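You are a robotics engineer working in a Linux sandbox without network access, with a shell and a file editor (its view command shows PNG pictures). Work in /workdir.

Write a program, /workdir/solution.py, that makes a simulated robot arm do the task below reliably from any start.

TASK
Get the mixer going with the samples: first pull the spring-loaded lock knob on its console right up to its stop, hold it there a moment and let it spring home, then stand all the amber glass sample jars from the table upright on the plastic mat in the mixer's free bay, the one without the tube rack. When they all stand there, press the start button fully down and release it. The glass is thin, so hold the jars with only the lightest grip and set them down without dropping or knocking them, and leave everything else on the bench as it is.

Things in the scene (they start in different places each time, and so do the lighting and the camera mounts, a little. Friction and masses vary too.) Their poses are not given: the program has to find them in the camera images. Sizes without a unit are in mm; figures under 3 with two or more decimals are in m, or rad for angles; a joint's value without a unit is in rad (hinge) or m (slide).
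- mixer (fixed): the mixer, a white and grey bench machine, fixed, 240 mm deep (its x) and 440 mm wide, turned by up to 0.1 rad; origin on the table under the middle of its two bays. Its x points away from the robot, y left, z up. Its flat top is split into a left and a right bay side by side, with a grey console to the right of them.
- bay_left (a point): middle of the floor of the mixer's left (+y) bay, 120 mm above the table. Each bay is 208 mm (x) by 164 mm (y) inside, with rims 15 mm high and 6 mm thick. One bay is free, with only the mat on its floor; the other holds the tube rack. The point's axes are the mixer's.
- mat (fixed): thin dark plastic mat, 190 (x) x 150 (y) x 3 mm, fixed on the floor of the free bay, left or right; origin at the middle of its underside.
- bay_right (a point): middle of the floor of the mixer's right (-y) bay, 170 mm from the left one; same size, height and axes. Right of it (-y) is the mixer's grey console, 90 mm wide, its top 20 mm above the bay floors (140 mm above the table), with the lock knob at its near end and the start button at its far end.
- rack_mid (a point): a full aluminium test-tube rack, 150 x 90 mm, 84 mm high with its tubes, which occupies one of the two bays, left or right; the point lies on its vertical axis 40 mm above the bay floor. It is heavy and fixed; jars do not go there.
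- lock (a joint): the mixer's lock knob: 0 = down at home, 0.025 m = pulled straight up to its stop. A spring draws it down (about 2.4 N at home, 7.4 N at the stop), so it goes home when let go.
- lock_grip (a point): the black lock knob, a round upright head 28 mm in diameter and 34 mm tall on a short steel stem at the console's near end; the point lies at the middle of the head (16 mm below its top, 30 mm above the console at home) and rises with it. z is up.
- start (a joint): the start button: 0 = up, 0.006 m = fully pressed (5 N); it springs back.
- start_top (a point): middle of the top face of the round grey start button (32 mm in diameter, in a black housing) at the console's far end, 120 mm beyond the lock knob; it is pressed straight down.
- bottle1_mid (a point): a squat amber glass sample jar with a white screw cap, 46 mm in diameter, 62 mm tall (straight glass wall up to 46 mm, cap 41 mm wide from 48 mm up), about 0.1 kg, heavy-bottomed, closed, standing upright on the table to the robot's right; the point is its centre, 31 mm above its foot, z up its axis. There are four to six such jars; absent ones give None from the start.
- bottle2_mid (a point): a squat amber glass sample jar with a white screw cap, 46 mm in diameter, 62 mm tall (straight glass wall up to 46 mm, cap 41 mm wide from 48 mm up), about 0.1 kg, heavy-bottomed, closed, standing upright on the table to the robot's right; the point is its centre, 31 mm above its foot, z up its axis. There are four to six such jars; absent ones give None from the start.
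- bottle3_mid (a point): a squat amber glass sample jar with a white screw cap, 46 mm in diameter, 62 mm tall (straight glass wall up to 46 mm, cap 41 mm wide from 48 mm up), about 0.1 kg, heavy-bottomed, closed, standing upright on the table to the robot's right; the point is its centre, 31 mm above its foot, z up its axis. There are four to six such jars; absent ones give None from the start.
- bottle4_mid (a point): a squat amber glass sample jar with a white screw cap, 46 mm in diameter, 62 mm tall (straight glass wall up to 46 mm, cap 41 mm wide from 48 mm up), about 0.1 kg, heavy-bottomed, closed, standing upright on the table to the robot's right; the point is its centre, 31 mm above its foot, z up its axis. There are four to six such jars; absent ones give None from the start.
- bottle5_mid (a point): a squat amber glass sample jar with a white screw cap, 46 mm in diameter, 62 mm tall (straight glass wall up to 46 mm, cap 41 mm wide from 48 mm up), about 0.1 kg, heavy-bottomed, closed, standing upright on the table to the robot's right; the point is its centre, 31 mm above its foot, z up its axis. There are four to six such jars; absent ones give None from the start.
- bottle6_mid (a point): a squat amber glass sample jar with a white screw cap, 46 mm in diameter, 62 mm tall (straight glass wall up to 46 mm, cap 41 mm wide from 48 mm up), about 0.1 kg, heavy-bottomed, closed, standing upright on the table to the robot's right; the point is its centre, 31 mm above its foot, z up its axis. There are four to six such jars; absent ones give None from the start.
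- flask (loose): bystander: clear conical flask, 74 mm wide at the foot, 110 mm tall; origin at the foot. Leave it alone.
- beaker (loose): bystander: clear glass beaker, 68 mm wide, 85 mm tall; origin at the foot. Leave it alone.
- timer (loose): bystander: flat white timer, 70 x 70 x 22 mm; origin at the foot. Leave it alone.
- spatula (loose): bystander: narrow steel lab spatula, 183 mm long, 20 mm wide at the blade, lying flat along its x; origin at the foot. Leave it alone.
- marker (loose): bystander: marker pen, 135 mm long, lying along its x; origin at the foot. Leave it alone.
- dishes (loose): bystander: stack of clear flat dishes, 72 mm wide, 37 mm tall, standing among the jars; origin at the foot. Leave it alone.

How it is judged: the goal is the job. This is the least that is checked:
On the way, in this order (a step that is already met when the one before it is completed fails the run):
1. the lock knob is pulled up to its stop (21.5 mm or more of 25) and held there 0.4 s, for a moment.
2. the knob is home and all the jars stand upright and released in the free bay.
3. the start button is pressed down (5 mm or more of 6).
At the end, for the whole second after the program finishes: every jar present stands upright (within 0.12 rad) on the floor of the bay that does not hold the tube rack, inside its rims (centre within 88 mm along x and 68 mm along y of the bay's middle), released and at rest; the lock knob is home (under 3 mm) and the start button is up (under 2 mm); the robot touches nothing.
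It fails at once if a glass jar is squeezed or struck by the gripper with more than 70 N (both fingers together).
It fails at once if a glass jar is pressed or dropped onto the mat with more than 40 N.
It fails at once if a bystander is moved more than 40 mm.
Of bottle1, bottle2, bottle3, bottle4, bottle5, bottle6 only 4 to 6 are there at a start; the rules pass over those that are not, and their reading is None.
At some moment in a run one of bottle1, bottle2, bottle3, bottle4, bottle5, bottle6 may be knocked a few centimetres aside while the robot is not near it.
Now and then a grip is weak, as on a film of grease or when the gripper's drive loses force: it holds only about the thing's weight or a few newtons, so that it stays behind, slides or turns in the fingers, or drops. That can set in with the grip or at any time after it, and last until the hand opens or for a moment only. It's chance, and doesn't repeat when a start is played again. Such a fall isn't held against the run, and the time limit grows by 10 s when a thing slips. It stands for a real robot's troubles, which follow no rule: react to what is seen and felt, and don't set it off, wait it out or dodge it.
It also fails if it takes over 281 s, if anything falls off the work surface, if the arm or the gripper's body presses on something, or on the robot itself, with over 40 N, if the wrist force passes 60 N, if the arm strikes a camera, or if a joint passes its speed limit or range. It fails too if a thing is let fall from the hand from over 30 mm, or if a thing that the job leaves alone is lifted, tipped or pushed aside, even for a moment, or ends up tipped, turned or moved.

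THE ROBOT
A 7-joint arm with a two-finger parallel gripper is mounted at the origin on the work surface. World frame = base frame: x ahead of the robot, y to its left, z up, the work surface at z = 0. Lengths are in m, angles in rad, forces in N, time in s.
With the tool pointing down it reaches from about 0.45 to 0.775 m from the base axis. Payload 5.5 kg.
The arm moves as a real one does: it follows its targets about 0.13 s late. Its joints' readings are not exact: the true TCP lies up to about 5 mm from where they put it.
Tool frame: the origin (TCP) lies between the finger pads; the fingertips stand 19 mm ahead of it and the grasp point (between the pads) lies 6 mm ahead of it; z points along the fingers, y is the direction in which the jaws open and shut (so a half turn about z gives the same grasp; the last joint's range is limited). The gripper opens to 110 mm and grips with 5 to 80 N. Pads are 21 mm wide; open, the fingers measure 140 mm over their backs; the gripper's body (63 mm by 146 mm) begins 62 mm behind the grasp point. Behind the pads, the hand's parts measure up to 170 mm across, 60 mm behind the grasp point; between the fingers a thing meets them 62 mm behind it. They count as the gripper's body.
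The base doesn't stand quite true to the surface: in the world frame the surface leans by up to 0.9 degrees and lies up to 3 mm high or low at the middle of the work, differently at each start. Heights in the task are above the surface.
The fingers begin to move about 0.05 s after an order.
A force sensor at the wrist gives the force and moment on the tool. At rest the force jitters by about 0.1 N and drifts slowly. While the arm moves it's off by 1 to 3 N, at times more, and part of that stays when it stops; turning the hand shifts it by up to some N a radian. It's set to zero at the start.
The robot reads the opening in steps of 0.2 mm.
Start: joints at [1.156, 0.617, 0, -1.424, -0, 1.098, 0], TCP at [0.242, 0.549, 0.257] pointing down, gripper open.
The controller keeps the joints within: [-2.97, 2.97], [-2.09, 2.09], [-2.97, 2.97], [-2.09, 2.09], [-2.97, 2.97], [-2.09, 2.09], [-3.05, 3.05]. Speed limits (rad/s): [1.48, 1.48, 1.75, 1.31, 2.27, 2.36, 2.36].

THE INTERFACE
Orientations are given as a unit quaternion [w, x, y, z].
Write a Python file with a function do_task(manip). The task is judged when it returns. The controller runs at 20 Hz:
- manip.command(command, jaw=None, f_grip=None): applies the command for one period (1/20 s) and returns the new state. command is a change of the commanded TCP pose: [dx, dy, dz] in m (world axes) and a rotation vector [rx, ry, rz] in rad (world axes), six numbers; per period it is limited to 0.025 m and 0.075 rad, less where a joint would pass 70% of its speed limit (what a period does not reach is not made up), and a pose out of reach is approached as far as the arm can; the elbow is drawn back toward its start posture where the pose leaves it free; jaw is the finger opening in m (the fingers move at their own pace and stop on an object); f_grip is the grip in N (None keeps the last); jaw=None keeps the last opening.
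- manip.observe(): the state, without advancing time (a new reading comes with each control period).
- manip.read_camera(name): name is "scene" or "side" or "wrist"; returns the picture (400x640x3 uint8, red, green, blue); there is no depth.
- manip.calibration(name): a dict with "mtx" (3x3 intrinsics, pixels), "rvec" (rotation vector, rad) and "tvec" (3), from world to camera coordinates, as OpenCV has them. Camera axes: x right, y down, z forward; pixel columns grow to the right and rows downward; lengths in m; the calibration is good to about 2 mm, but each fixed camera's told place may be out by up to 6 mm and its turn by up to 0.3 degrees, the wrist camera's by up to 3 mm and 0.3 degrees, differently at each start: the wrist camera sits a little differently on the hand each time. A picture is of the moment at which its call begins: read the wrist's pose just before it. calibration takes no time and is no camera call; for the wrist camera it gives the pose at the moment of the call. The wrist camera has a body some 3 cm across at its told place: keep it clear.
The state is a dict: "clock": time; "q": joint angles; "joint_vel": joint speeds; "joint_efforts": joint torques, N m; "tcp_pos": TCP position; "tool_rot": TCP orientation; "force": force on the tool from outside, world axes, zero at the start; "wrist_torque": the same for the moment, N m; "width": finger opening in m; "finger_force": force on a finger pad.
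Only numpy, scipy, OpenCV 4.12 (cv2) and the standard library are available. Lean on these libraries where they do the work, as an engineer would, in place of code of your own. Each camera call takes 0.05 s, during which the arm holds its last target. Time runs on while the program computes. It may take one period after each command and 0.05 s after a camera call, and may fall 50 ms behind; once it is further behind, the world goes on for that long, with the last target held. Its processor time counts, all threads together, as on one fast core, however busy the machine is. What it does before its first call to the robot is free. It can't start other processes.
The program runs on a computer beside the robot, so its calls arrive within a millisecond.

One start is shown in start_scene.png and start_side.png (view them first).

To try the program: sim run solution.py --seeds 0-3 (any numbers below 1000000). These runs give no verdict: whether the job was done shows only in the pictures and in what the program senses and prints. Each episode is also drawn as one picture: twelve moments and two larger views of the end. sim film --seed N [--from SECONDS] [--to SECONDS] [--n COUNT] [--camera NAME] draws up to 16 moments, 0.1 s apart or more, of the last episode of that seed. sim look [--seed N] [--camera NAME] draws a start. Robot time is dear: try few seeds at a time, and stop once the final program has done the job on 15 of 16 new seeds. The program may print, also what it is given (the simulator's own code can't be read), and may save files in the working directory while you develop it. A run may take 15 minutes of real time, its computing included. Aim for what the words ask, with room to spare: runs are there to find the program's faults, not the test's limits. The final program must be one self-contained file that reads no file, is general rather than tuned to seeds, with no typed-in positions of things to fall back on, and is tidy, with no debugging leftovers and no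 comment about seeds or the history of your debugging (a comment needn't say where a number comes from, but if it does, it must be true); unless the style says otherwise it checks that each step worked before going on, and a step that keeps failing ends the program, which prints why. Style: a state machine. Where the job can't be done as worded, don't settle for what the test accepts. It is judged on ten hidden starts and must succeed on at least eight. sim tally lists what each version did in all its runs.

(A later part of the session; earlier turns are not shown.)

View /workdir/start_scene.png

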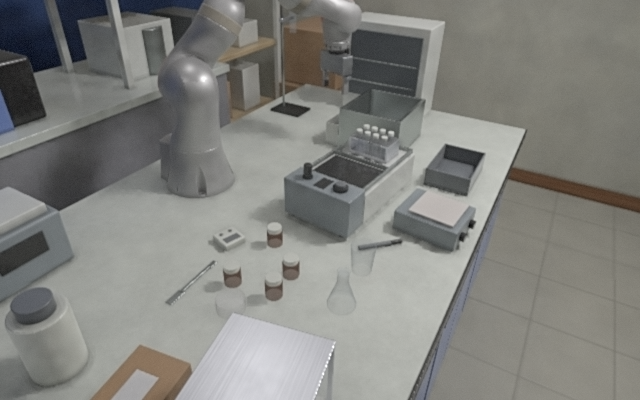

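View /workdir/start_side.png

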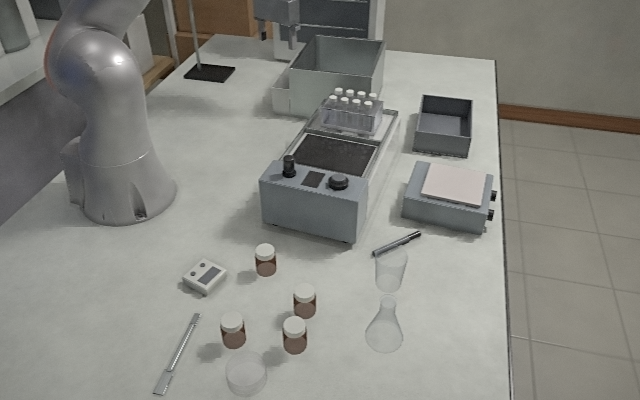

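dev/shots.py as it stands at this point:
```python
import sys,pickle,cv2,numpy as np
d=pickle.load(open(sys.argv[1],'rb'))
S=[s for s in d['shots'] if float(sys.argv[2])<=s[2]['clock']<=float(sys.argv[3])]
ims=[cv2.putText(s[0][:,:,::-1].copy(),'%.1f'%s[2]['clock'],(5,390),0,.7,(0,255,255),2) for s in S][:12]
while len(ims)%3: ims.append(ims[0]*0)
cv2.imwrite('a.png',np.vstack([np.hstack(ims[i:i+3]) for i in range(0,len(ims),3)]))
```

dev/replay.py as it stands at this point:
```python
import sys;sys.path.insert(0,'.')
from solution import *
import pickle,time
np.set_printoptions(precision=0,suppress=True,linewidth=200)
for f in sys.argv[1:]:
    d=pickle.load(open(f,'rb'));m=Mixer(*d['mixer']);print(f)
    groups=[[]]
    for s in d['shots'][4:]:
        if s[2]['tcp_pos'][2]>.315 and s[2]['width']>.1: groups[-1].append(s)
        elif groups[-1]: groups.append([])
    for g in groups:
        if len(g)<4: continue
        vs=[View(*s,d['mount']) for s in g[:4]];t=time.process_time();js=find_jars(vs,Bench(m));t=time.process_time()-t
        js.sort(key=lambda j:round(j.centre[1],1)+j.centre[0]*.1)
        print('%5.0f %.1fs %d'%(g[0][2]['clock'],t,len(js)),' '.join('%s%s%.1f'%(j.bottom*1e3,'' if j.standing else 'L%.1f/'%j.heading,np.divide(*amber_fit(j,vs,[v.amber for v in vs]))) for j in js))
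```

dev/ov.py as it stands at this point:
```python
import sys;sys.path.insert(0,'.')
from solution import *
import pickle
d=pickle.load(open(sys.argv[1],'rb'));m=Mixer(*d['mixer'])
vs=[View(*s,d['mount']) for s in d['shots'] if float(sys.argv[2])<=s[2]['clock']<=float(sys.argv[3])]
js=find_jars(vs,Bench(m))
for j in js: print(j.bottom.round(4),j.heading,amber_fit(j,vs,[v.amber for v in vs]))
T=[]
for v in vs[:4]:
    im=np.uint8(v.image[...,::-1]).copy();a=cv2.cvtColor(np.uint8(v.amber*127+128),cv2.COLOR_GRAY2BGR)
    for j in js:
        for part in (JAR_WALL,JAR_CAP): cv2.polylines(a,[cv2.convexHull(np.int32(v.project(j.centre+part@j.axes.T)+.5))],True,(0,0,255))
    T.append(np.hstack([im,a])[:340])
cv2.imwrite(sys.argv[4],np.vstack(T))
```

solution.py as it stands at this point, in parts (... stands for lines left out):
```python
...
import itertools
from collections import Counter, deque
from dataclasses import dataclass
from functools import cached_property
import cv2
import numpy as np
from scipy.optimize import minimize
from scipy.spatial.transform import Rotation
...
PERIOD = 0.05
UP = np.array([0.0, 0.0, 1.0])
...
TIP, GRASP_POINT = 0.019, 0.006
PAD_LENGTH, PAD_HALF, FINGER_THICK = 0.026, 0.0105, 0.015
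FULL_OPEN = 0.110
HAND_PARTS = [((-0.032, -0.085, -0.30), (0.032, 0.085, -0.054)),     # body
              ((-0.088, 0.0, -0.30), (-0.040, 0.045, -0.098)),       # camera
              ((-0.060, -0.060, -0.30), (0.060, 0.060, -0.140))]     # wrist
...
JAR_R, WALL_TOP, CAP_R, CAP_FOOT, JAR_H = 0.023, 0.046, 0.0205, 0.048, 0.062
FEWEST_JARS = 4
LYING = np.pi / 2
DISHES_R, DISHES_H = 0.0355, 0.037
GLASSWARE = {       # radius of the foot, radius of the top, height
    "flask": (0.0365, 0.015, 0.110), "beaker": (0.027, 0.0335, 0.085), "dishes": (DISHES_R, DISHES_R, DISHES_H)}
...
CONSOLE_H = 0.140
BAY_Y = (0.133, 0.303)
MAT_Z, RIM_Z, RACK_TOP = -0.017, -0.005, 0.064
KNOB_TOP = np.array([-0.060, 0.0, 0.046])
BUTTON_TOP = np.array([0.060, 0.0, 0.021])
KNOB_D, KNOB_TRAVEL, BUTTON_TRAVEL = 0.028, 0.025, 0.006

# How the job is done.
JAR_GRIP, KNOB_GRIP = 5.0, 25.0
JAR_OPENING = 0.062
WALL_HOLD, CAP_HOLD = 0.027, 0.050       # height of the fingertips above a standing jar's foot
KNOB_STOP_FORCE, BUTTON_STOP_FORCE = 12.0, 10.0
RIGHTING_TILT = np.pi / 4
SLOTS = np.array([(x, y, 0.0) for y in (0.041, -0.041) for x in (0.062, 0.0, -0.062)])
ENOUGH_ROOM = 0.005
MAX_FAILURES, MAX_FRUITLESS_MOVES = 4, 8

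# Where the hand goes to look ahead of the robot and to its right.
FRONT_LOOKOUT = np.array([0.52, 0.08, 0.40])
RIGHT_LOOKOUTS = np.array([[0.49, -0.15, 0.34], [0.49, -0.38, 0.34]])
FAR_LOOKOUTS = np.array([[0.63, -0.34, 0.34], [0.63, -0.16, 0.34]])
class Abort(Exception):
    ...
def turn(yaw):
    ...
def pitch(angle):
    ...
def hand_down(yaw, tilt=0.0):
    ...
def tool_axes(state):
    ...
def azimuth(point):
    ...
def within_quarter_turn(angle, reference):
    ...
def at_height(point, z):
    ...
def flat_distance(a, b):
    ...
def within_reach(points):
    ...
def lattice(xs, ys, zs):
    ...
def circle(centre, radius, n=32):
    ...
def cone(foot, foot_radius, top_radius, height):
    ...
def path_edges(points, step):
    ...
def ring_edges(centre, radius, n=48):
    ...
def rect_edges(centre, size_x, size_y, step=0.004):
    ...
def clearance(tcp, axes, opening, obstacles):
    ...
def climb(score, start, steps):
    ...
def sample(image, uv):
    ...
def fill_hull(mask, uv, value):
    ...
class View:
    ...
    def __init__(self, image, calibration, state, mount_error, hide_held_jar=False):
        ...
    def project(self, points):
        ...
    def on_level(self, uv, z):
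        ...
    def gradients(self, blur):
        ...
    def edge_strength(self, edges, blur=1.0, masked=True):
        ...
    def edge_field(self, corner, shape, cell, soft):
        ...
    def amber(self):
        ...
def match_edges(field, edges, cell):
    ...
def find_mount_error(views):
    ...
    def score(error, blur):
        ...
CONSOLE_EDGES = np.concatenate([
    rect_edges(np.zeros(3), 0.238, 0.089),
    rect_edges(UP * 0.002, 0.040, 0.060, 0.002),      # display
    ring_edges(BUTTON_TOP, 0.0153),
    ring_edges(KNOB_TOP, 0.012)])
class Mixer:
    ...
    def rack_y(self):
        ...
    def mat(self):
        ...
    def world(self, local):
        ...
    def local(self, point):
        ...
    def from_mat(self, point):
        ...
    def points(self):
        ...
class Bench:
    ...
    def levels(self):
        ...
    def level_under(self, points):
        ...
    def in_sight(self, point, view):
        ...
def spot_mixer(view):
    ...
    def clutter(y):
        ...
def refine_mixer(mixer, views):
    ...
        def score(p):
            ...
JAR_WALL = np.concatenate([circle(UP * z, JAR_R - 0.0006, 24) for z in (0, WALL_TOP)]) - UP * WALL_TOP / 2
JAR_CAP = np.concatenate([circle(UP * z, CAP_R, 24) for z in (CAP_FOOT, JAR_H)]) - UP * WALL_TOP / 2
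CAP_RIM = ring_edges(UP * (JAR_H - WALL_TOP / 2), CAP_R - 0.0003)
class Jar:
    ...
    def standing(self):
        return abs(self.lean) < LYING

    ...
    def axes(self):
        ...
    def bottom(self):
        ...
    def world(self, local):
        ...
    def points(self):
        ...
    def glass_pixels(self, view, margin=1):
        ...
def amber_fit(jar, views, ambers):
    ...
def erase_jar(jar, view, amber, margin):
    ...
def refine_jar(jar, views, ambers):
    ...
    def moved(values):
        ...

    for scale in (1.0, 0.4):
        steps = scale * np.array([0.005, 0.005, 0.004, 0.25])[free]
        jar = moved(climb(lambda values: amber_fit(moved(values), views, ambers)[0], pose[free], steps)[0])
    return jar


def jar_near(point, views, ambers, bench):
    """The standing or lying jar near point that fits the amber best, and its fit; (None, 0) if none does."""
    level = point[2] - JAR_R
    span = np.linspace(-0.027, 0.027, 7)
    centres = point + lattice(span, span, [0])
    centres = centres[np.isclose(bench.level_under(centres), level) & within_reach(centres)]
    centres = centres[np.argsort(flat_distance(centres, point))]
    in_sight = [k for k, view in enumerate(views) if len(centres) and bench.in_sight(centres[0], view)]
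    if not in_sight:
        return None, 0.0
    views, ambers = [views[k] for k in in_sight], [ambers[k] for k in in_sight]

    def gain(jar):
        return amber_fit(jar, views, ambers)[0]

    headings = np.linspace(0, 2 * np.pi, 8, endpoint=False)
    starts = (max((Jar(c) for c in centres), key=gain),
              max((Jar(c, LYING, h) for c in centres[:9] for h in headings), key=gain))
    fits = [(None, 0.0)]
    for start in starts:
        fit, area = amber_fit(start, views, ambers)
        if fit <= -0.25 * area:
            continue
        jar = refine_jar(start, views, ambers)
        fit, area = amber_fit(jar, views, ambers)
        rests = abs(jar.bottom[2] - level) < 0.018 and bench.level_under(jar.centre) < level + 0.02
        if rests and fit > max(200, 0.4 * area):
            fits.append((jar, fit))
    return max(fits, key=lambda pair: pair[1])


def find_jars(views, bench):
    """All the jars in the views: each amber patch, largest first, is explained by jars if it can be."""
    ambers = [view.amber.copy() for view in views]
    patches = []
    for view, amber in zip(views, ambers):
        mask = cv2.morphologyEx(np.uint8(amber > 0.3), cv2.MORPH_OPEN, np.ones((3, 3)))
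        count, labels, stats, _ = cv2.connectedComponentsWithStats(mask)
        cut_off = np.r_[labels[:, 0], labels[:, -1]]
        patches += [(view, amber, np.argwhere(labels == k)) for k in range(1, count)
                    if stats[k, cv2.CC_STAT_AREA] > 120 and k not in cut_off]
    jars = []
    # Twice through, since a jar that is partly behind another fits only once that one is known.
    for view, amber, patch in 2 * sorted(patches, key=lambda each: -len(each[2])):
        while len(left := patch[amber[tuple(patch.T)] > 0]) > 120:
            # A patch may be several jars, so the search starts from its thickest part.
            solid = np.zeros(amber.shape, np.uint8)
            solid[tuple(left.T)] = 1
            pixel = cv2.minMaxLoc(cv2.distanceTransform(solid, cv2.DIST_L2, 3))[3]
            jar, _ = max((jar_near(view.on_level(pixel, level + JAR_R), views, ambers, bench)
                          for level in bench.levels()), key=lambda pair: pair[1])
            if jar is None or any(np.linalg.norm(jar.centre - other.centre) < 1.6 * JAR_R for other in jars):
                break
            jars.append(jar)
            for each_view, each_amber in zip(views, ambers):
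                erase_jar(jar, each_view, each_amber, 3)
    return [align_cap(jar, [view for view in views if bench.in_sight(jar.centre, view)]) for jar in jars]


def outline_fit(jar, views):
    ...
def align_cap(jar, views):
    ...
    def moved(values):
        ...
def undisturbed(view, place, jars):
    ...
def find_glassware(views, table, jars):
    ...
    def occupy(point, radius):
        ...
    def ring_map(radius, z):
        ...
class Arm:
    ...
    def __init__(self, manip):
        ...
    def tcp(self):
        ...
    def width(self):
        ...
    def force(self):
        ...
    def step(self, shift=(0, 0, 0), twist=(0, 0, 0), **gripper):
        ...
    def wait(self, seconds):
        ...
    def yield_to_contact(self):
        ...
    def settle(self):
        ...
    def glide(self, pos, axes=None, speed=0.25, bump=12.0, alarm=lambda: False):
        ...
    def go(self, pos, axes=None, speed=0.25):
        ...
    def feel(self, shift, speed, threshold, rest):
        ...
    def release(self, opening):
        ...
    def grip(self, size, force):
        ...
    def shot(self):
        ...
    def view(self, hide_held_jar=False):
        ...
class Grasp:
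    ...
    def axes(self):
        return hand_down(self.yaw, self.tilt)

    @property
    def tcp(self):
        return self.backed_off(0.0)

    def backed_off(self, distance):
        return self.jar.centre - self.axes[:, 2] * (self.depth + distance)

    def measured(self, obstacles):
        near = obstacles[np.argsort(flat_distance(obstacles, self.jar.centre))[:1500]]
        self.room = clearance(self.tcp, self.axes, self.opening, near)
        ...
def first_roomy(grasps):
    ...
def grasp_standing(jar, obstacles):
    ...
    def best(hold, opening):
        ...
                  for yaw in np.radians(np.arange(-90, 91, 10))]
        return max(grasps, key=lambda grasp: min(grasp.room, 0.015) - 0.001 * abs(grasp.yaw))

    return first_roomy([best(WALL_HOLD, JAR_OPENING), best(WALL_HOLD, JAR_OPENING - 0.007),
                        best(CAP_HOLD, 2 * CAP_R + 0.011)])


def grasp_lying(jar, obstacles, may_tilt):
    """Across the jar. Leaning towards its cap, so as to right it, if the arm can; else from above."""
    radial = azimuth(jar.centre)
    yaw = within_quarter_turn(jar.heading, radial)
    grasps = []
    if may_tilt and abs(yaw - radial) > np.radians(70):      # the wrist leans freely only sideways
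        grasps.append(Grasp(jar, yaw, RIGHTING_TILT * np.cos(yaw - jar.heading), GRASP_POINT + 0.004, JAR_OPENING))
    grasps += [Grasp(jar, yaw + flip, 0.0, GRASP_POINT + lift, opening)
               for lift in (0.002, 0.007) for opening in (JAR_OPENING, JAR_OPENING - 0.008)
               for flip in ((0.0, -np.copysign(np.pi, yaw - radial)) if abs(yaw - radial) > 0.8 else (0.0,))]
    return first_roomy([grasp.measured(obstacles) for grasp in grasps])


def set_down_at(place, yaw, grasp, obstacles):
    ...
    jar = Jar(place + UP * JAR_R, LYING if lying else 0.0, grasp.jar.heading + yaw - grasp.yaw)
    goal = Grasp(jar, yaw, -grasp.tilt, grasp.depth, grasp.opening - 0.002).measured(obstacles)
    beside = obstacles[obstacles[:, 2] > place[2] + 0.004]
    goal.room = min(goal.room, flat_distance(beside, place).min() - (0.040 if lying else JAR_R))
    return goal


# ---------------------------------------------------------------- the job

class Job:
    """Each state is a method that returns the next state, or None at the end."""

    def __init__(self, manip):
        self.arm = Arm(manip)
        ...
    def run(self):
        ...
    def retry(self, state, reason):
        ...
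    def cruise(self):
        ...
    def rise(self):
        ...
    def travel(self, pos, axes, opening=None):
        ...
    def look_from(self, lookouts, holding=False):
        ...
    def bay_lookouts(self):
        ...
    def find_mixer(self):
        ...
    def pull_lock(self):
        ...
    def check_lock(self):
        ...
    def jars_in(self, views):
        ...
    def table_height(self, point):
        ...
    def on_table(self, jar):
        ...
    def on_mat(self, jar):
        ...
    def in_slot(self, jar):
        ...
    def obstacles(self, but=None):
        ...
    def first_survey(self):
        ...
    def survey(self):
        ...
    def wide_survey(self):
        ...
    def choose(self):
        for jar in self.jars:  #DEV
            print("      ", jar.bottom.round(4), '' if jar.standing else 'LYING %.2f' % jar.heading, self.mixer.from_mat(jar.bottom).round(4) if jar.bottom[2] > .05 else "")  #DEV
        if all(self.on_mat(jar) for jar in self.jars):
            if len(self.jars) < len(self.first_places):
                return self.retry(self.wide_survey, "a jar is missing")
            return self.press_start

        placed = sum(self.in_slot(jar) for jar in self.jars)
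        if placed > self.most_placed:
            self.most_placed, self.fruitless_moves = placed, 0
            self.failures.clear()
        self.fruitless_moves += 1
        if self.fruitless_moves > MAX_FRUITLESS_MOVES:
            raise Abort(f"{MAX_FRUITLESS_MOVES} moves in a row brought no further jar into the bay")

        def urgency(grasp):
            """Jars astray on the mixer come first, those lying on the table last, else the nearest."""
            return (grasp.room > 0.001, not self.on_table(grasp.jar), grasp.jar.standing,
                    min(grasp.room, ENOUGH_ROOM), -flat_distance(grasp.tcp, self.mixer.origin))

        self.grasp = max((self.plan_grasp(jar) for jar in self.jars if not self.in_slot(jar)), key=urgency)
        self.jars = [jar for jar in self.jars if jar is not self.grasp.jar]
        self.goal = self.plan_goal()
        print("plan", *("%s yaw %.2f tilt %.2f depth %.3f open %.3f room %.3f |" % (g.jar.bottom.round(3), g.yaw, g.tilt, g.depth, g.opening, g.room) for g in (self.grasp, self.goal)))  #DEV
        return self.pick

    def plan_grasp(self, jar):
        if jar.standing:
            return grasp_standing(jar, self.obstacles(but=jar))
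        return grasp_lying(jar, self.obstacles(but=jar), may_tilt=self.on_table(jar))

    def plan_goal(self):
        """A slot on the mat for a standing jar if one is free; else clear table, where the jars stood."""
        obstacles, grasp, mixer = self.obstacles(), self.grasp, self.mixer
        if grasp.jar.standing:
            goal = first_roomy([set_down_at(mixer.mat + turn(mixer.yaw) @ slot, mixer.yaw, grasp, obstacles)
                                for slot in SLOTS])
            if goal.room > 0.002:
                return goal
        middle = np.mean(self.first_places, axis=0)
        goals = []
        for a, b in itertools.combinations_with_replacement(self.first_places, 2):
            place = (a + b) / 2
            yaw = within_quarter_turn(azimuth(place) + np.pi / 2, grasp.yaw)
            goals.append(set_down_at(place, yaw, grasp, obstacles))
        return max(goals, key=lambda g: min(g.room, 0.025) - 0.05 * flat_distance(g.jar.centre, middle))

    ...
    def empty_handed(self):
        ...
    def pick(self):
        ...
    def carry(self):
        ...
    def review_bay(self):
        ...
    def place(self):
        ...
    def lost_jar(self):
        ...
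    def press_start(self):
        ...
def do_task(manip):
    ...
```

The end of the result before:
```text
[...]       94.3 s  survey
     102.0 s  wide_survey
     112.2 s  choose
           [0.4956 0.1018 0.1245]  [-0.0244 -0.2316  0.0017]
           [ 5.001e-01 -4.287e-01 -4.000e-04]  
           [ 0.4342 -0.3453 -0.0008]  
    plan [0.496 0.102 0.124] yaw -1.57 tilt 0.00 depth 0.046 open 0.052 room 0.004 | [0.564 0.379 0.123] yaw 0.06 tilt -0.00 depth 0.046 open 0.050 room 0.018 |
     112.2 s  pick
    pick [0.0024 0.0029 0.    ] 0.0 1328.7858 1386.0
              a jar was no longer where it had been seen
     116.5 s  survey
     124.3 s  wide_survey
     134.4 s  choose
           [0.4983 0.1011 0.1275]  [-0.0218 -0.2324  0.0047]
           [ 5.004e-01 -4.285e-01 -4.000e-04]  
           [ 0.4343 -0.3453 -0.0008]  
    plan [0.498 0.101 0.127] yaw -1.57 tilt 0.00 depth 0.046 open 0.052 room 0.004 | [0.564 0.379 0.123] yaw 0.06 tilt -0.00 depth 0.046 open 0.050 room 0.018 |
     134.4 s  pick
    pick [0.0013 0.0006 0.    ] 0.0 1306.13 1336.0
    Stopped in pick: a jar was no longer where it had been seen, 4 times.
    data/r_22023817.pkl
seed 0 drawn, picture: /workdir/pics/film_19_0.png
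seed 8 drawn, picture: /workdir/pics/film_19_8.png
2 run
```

```bash
cd /workdir; python3 dev/shots.py data/r_22023817.pkl 58 72.2; sim film --seed 8 --from 21.7 --to 23.2 --n 16 --camera side
```

View /workdir/a.png

```text
picture: /workdir/pics/part_0_8.png
```

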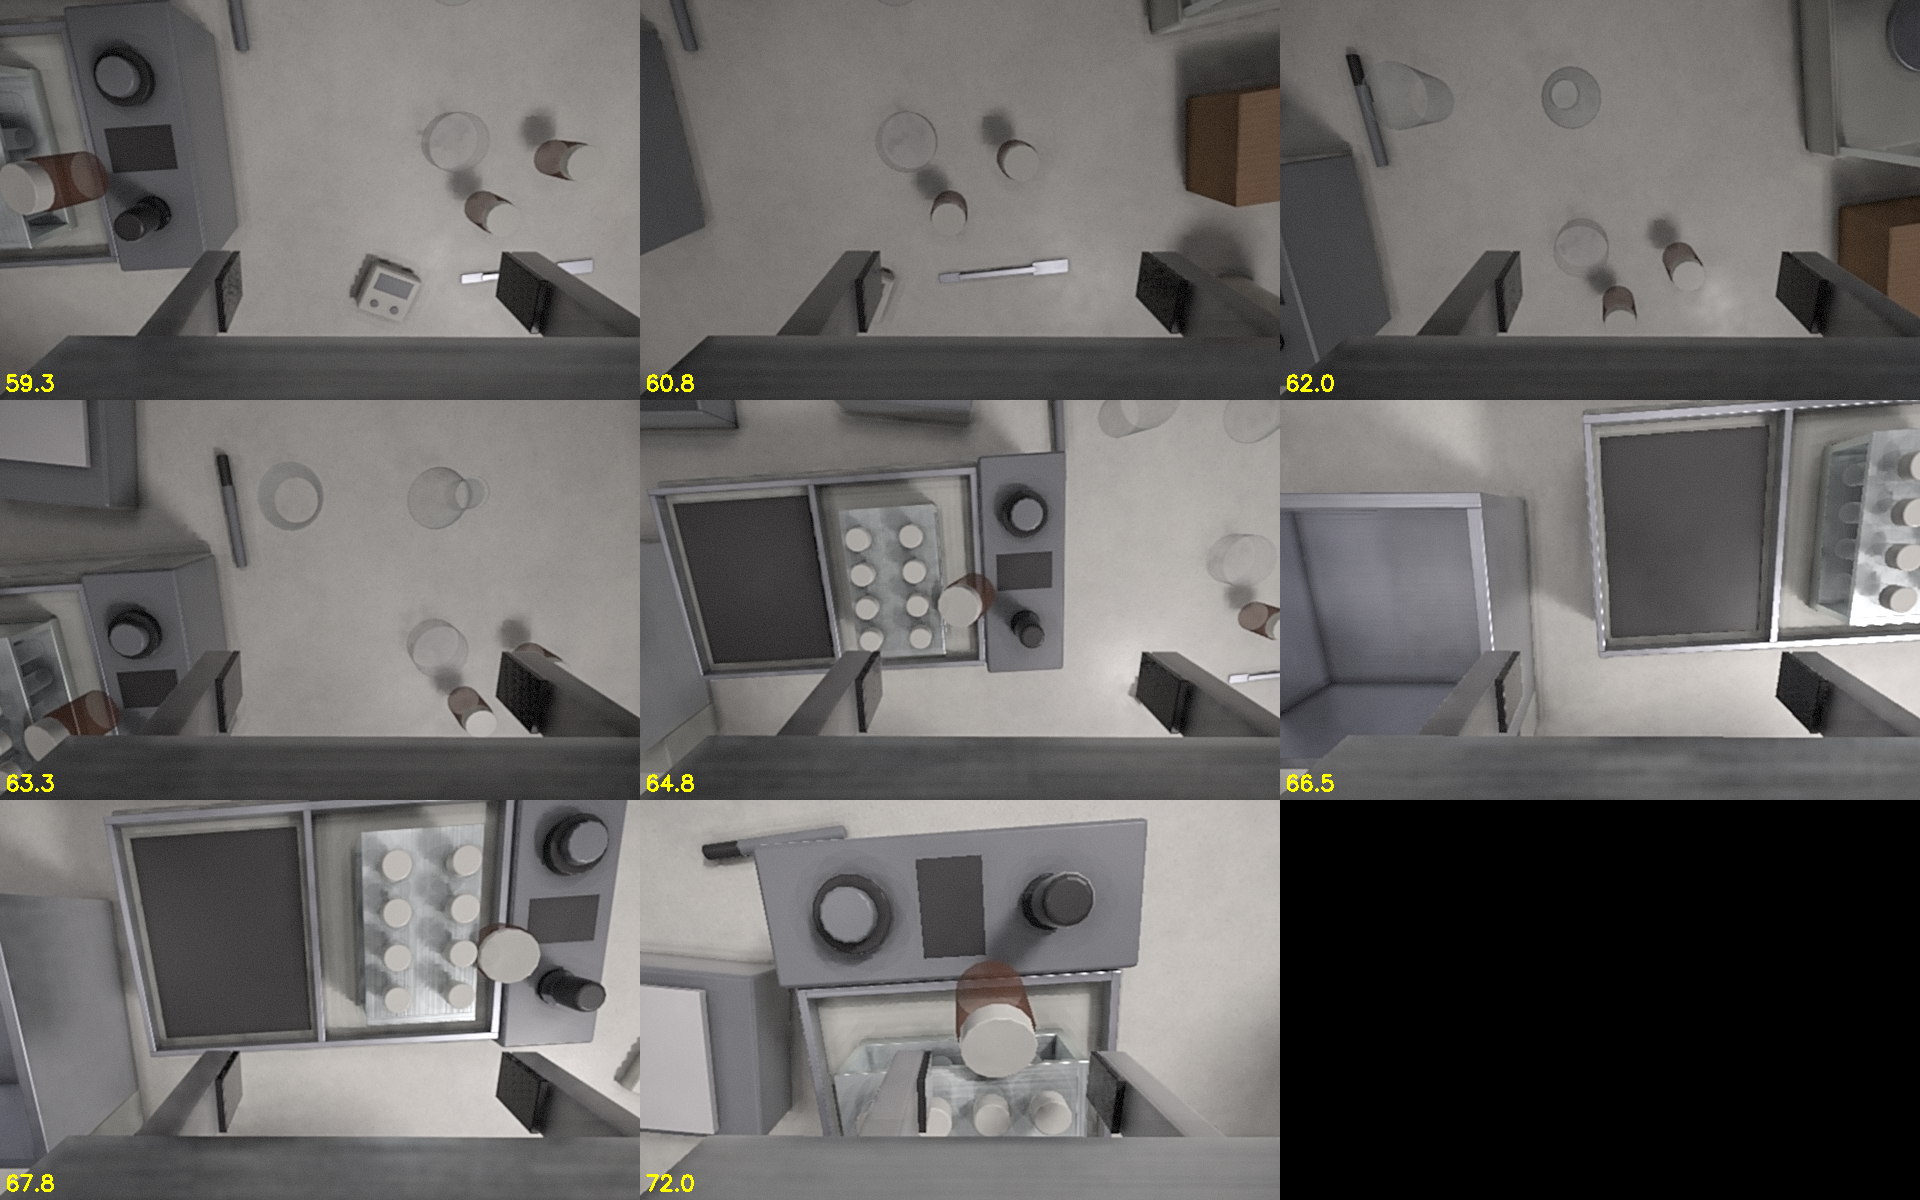

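View /workdir/pics/part_0_8.png

View /workdir/pics/film_19_8.png

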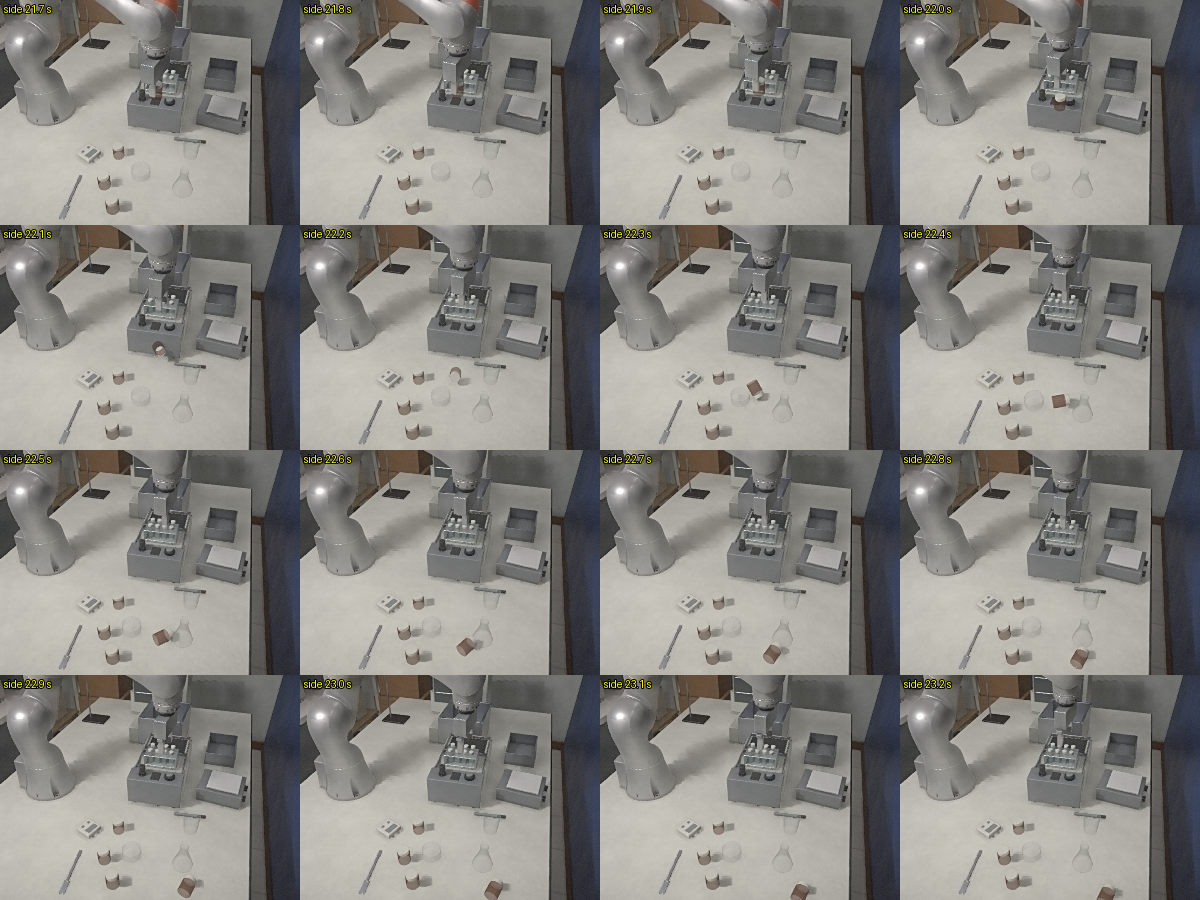

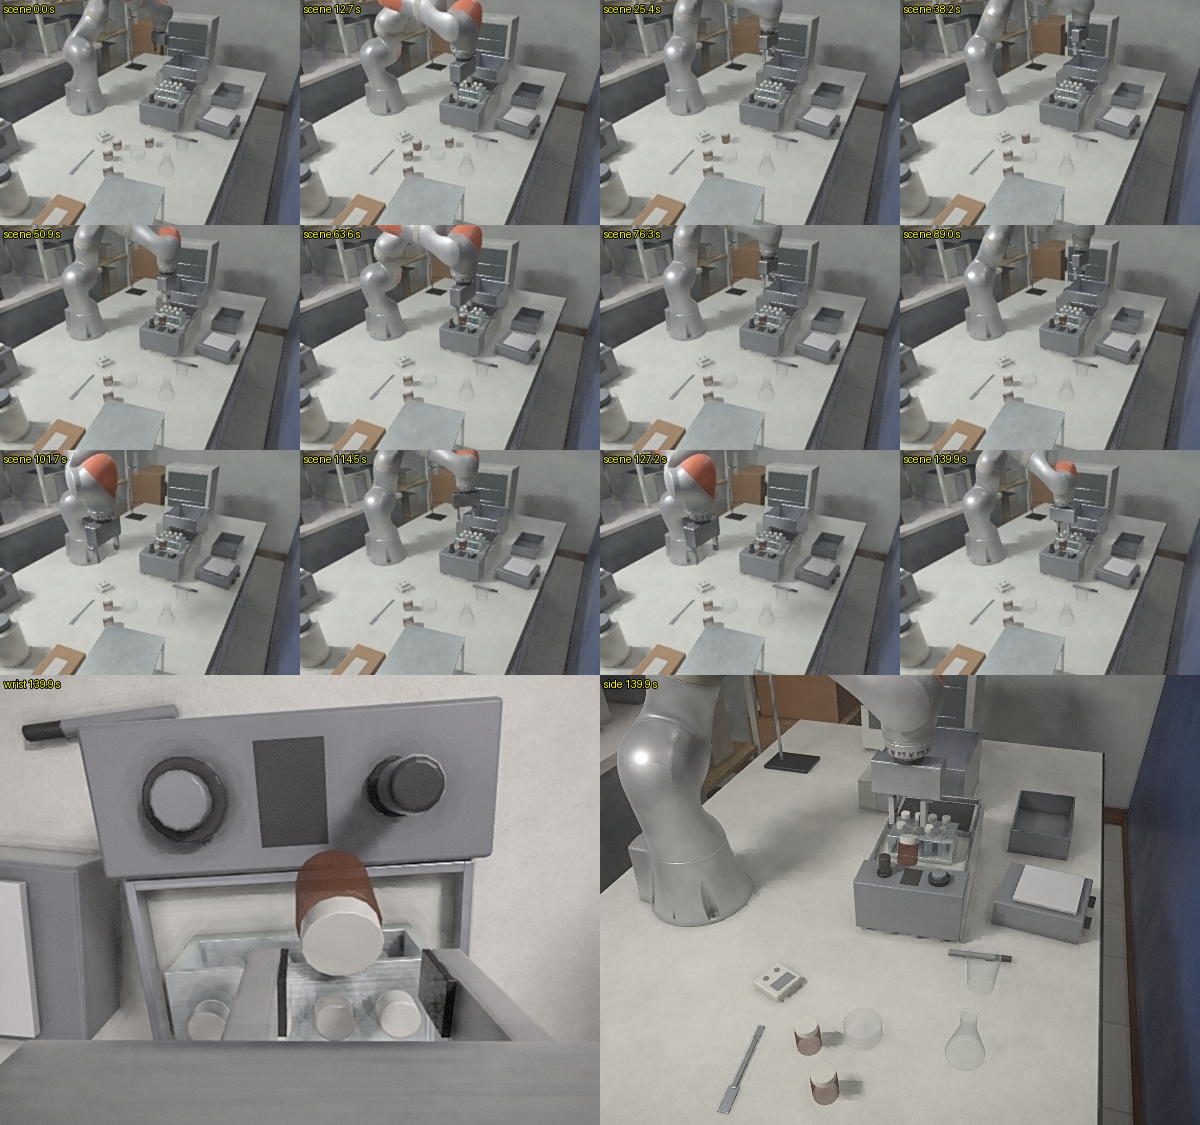

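```bash
cd /workdir; python3 - <<'E'
s=open('solution.py').read()
def rep(a,b,n=1):
    global s
    assert s.count(a)==n,(a,s.count(a))
    s=s.replace(a,b)
rep("        return abs(self.lean) < LYING\n","        return self.lean == 0\n")
rep("RIGHTING_TILT = np.pi / 4\n","RIGHTING_TILT, FREE_TILT = np.radians(45), np.radians(25)      # the hand leans far only sideways\n")
rep('''def jar_near(point, views, ambers, bench):
    """The standing or lying jar near''','''def lean_jar(jar, views, ambers):
    """The jar moved and tipped to whatever pose fits the amber best."""
    def moved(values):
        return Jar(values[:3], np.hypot(*values[3:]), np.arctan2(values[4], values[3]))

    values = np.r_[jar.centre, jar.lean * np.cos(jar.heading), jar.lean * np.sin(jar.heading)]
    for _ in range(2):
        values = climb(lambda v: amber_fit(moved(v), views, ambers)[0], values, [0.005, 0.005, 0.008, 0.3, 0.3])[0]
    return moved(values)


def jar_near(point, views, ambers, bench):
    """The standing, lying or leaning jar near''')
i=s.index("    fits = [(None, 0.0)]\n"); j=s.index("def find_jars")
s=s[:i]+'''    def share(jar):
        fit, area = amber_fit(jar, views, ambers)
        return fit / (area + 1)

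    def plausible(jar, most_height):
        return (-0.018 < jar.bottom[2] - level < most_height and bench.level_under(jar.centre) < level + 0.02
                and gain(jar) > 200 and share(jar) > 0.4)

    tried = [refine_jar(start, views, ambers) for start in starts if share(start) > -0.25]
    jar = max((each for each in tried if plausible(each, 0.018)), key=gain, default=None)
    # Among the rims, the console and the rack, a dropped jar can come to rest aslant.
    if tried and len(views) > 1 and level > bench.levels()[1] and (jar is None or share(jar) < 0.85):
        aslant = lean_jar(max(tried, key=gain), views, ambers)
        if (plausible(aslant, 0.04) and 0.15 < aslant.lean < LYING + 0.3
                and (jar is None or gain(aslant) > 1.15 * gain(jar))):
            jar = aslant
    return jar, gain(jar) if jar else 0.0


'''+s[j:]
s=s.replace("headings), key=gain))\n    def share","headings), key=gain))\n\n    def share")
i=s.index("def grasp_lying"); j=s.index("# ---------------------------------------------------------------- the job")
s=s[:i]+'''def yaws_along(jar):
    """The hand's yaws that put the jaws across a fallen jar, the one easier for the wrist first."""
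    radial = azimuth(jar.centre)
    yaw = within_quarter_turn(jar.heading, radial)
    return [yaw, yaw - np.copysign(np.pi, yaw - radial)] if abs(yaw - radial) > np.pi / 4 else [yaw]


def grasps_to_right(jar):
    """Grasps leaning towards a lying jar's cap; swinging the hand over then stands the jar up."""
    return [Grasp(jar, yaw, RIGHTING_TILT * np.cos(yaw - jar.heading), GRASP_POINT + 0.004, JAR_OPENING)
            for yaw in yaws_along(jar) if abs(np.cos(yaw - azimuth(jar.centre))) < 0.35]


def grasp_fallen(jar, obstacles, on_table):
    """Along a jar that only leans; across one that lies, so as to right it if the arm can do that there."""
    if jar.lean < np.radians(50):
        grasps, tilt, depths = [], min(jar.lean, FREE_TILT), (0.020, 0.032)
    else:
        grasps = grasps_to_right(jar) if on_table else []
        tilt, depths = max(jar.lean - LYING, -FREE_TILT), (GRASP_POINT + 0.002, GRASP_POINT + 0.007)
    grasps += [Grasp(jar, yaw, tilt * np.cos(yaw - jar.heading), depth, opening)
               for depth in depths for opening in (JAR_OPENING, JAR_OPENING - 0.008) for yaw in yaws_along(jar)]
    return first_roomy([grasp.measured(obstacles) for grasp in grasps])


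def set_down_at(place, yaw, grasp, obstacles):
    """The grasp as it will be with its jar set down at place, standing if the grasp allows."""
    lean = 0.0 if grasp.can_stand else LYING
    jar = Jar(place + UP * JAR_R, lean, grasp.jar.heading + yaw - grasp.yaw)
    tilt = np.copysign(lean, grasp.skew) - grasp.skew
    goal = Grasp(jar, yaw, tilt, grasp.depth, grasp.opening - 0.002).measured(obstacles)
    beside = obstacles[obstacles[:, 2] > place[2] + 0.004]
    goal.room = min(goal.room, flat_distance(beside, place).min() - (JAR_R if jar.standing else 0.040))
    if not jar.standing:
        goal.room = min(goal.room, max(each.measured(obstacles).room for each in grasps_to_right(jar)))
    return goal


'''+s[j:]
rep('''    def backed_off(self''','''    @property
    def skew(self):
        """Angle from the fingers to the jar's axis."""
        return self.jar.lean * np.cos(self.jar.heading - self.yaw) - self.tilt

    @property
    def can_stand(self):
        return abs(self.skew) < RIGHTING_TILT + 0.1

    def backed_off(self''')
rep("return grasp_lying(jar, self.obstacles(but=jar), may_tilt=self.on_table(jar))","return grasp_fallen(jar, self.obstacles(but=jar), self.on_table(jar))")
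rep("        if grasp.jar.standing:\n            goal = first_roomy","        if abs(grasp.skew) < 0.1:\n            goal = first_roomy")
rep('"""A slot on the mat for a standing jar if one is free; else clear table, where the jars stood."""','"""A free slot on the mat for a jar held upright; else a clear spot on the table, where the jars stood."""')
rep('''            yaw = within_quarter_turn(azimuth(place) + np.pi / 2, grasp.yaw)
            goals.append(set_down_at(place, yaw, grasp, obstacles))
        return max(goals, key=lambda g: min(g.room, 0.025) - 0.05 * flat_distance(g.jar.centre, middle))
''','''            yaws = [azimuth(place) + side * np.pi / 2 for side in (1, -1)]
            goals += [set_down_at(place, yaw, grasp, obstacles) for yaw in yaws if abs(yaw - grasp.yaw) < 2.8]
        return max(goals, key=lambda g: min(g.room, 0.015) - 0.03 * flat_distance(g.jar.centre, middle)
                   - 0.001 * abs(g.yaw - grasp.yaw))
''')
rep("not self.on_table(grasp.jar), grasp.jar.standing,\n","not self.on_table(grasp.jar), grasp.jar.standing, grasp.can_stand,\n")
s=s.replace("'LYING %.2f' % jar.heading","'LEAN %.2f %.2f' % (jar.lean, jar.heading)")
open('solution.py','w').write(s)
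E
sed -i "s|'L%.1f/'%j.heading|'L%.2f,%.1f/'%(j.lean,j.heading)|" dev/replay.py; sed -i 's/j.heading,amber/j.lean,j.heading,amber/' dev/ov.py
ls data/r_* | xargs -P4 -n1 sh -c 'python3 dev/replay.py $0 > $0.txt'; cat data/*.txt | grep -E 'L|pkl' | cut -c1-170; rm data/*.txt; python3 dev/ov.py data/r_22023817.pkl 58 67.9 a.png
```

```text
data/r_21799767.pkl
data/r_21854236.pkl
data/r_21858664.pkl
data/r_21866091.pkl
data/r_21931988.pkl
data/r_21934763.pkl
data/r_21939187.pkl
data/r_21939912.pkl
data/r_21969920.pkl
data/r_21999560.pkl
   81 0.9s 4 [ 517. -408.    1.]0.8 [ 426. -348.    4.]L1.57,0.3/1.0 [ 430. -193.   -1.]0.6 [566. 378. 121.]1.0
  105 0.9s 4 [ 517. -408.    1.]0.8 [ 425. -348.    3.]L1.57,0.3/1.0 [504. 374. 122.]1.0 [566. 378. 121.]1.0
  129 1.0s 4 [ 425. -348.    4.]L1.57,0.3/1.0 [441. 370. 122.]1.0 [504. 374. 122.]1.0 [566. 378. 121.]1.0
  152 0.9s 4 [ 462. -345.    3.]L1.57,0.9/1.0 [441. 371. 122.]1.0 [504. 374. 122.]1.0 [566. 378. 121.]1.0
data/r_22023817.pkl
   53 0.9s 3 [ 500. -428.    2.]0.8 [ 433. -346.   -0.]0.8 [500.  91. 139.]L0.34,1.6/0.8
   75 0.9s 3 [ 500. -429.    0.]0.8 [ 433. -346.   -0.]0.8 [500.  91. 139.]L0.34,1.6/0.8
   97 0.9s 3 [ 500. -429.    1.]0.8 [ 433. -345.   -0.]0.8 [500.  91. 139.]L0.34,1.6/0.8
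  120 0.8s 3 [ 500. -429.   -0.]0.8 [ 433. -345.    0.]0.8 [500.  91. 138.]L0.34,1.6/0.8
data/r_22050542.pkl
   23 1.4s 4 [ 505. -425.   -1.]0.9 [ 437. -342.    0.]0.9 [ 478. -322.    1.]L1.57,5.3/1.0 [ 423. -161.    3.]0.6
   39 1.2s 4 [ 505. -425.   -1.]0.9 [ 437. -342.   -0.]0.9 [ 478. -322.    2.]L1.57,5.3/1.0 [538. 170. 130.]L1.57,1.5/1.0
   63 1.5s 4 [ 442. -415.   -0.]0.9 [ 438. -342.    1.]0.9 [ 475. -322.    8.]L1.57,3.6/0.9 [ 487. -165.    3.]L1.57,1.3/1.0
   87 1.0s 4 [ 442. -416.   -1.]0.8 [ 479. -321.    1.]L1.57,5.3/0.9 [ 488. -165.    2.]L1.57,1.2/0.9 [589. 164. 128.]L1.57,1.2/1.0
  130 1.1s 4 [ 430. -250.    2.]L1.57,1.0/1.0 [ 478. -322.    0.]L1.57,5.3/1.0 [ 488. -165.    2.]L1.57,1.2/0.9 [578. 166. 127.]0.9
[0.4996 0.0917 0.1382] 0.33205169141352814 1.621272438124676 (np.float32(5739.85), np.float64(6525.0))
[ 5.000e-01 -4.287e-01  1.000e-04] 0.0 0.0 (np.float32(1524.5625), np.float64(1990.0))
[ 0.4346 -0.3453  0.0027] 0.0 0.0 (np.float32(2654.7322), np.float64(3489.0))
```

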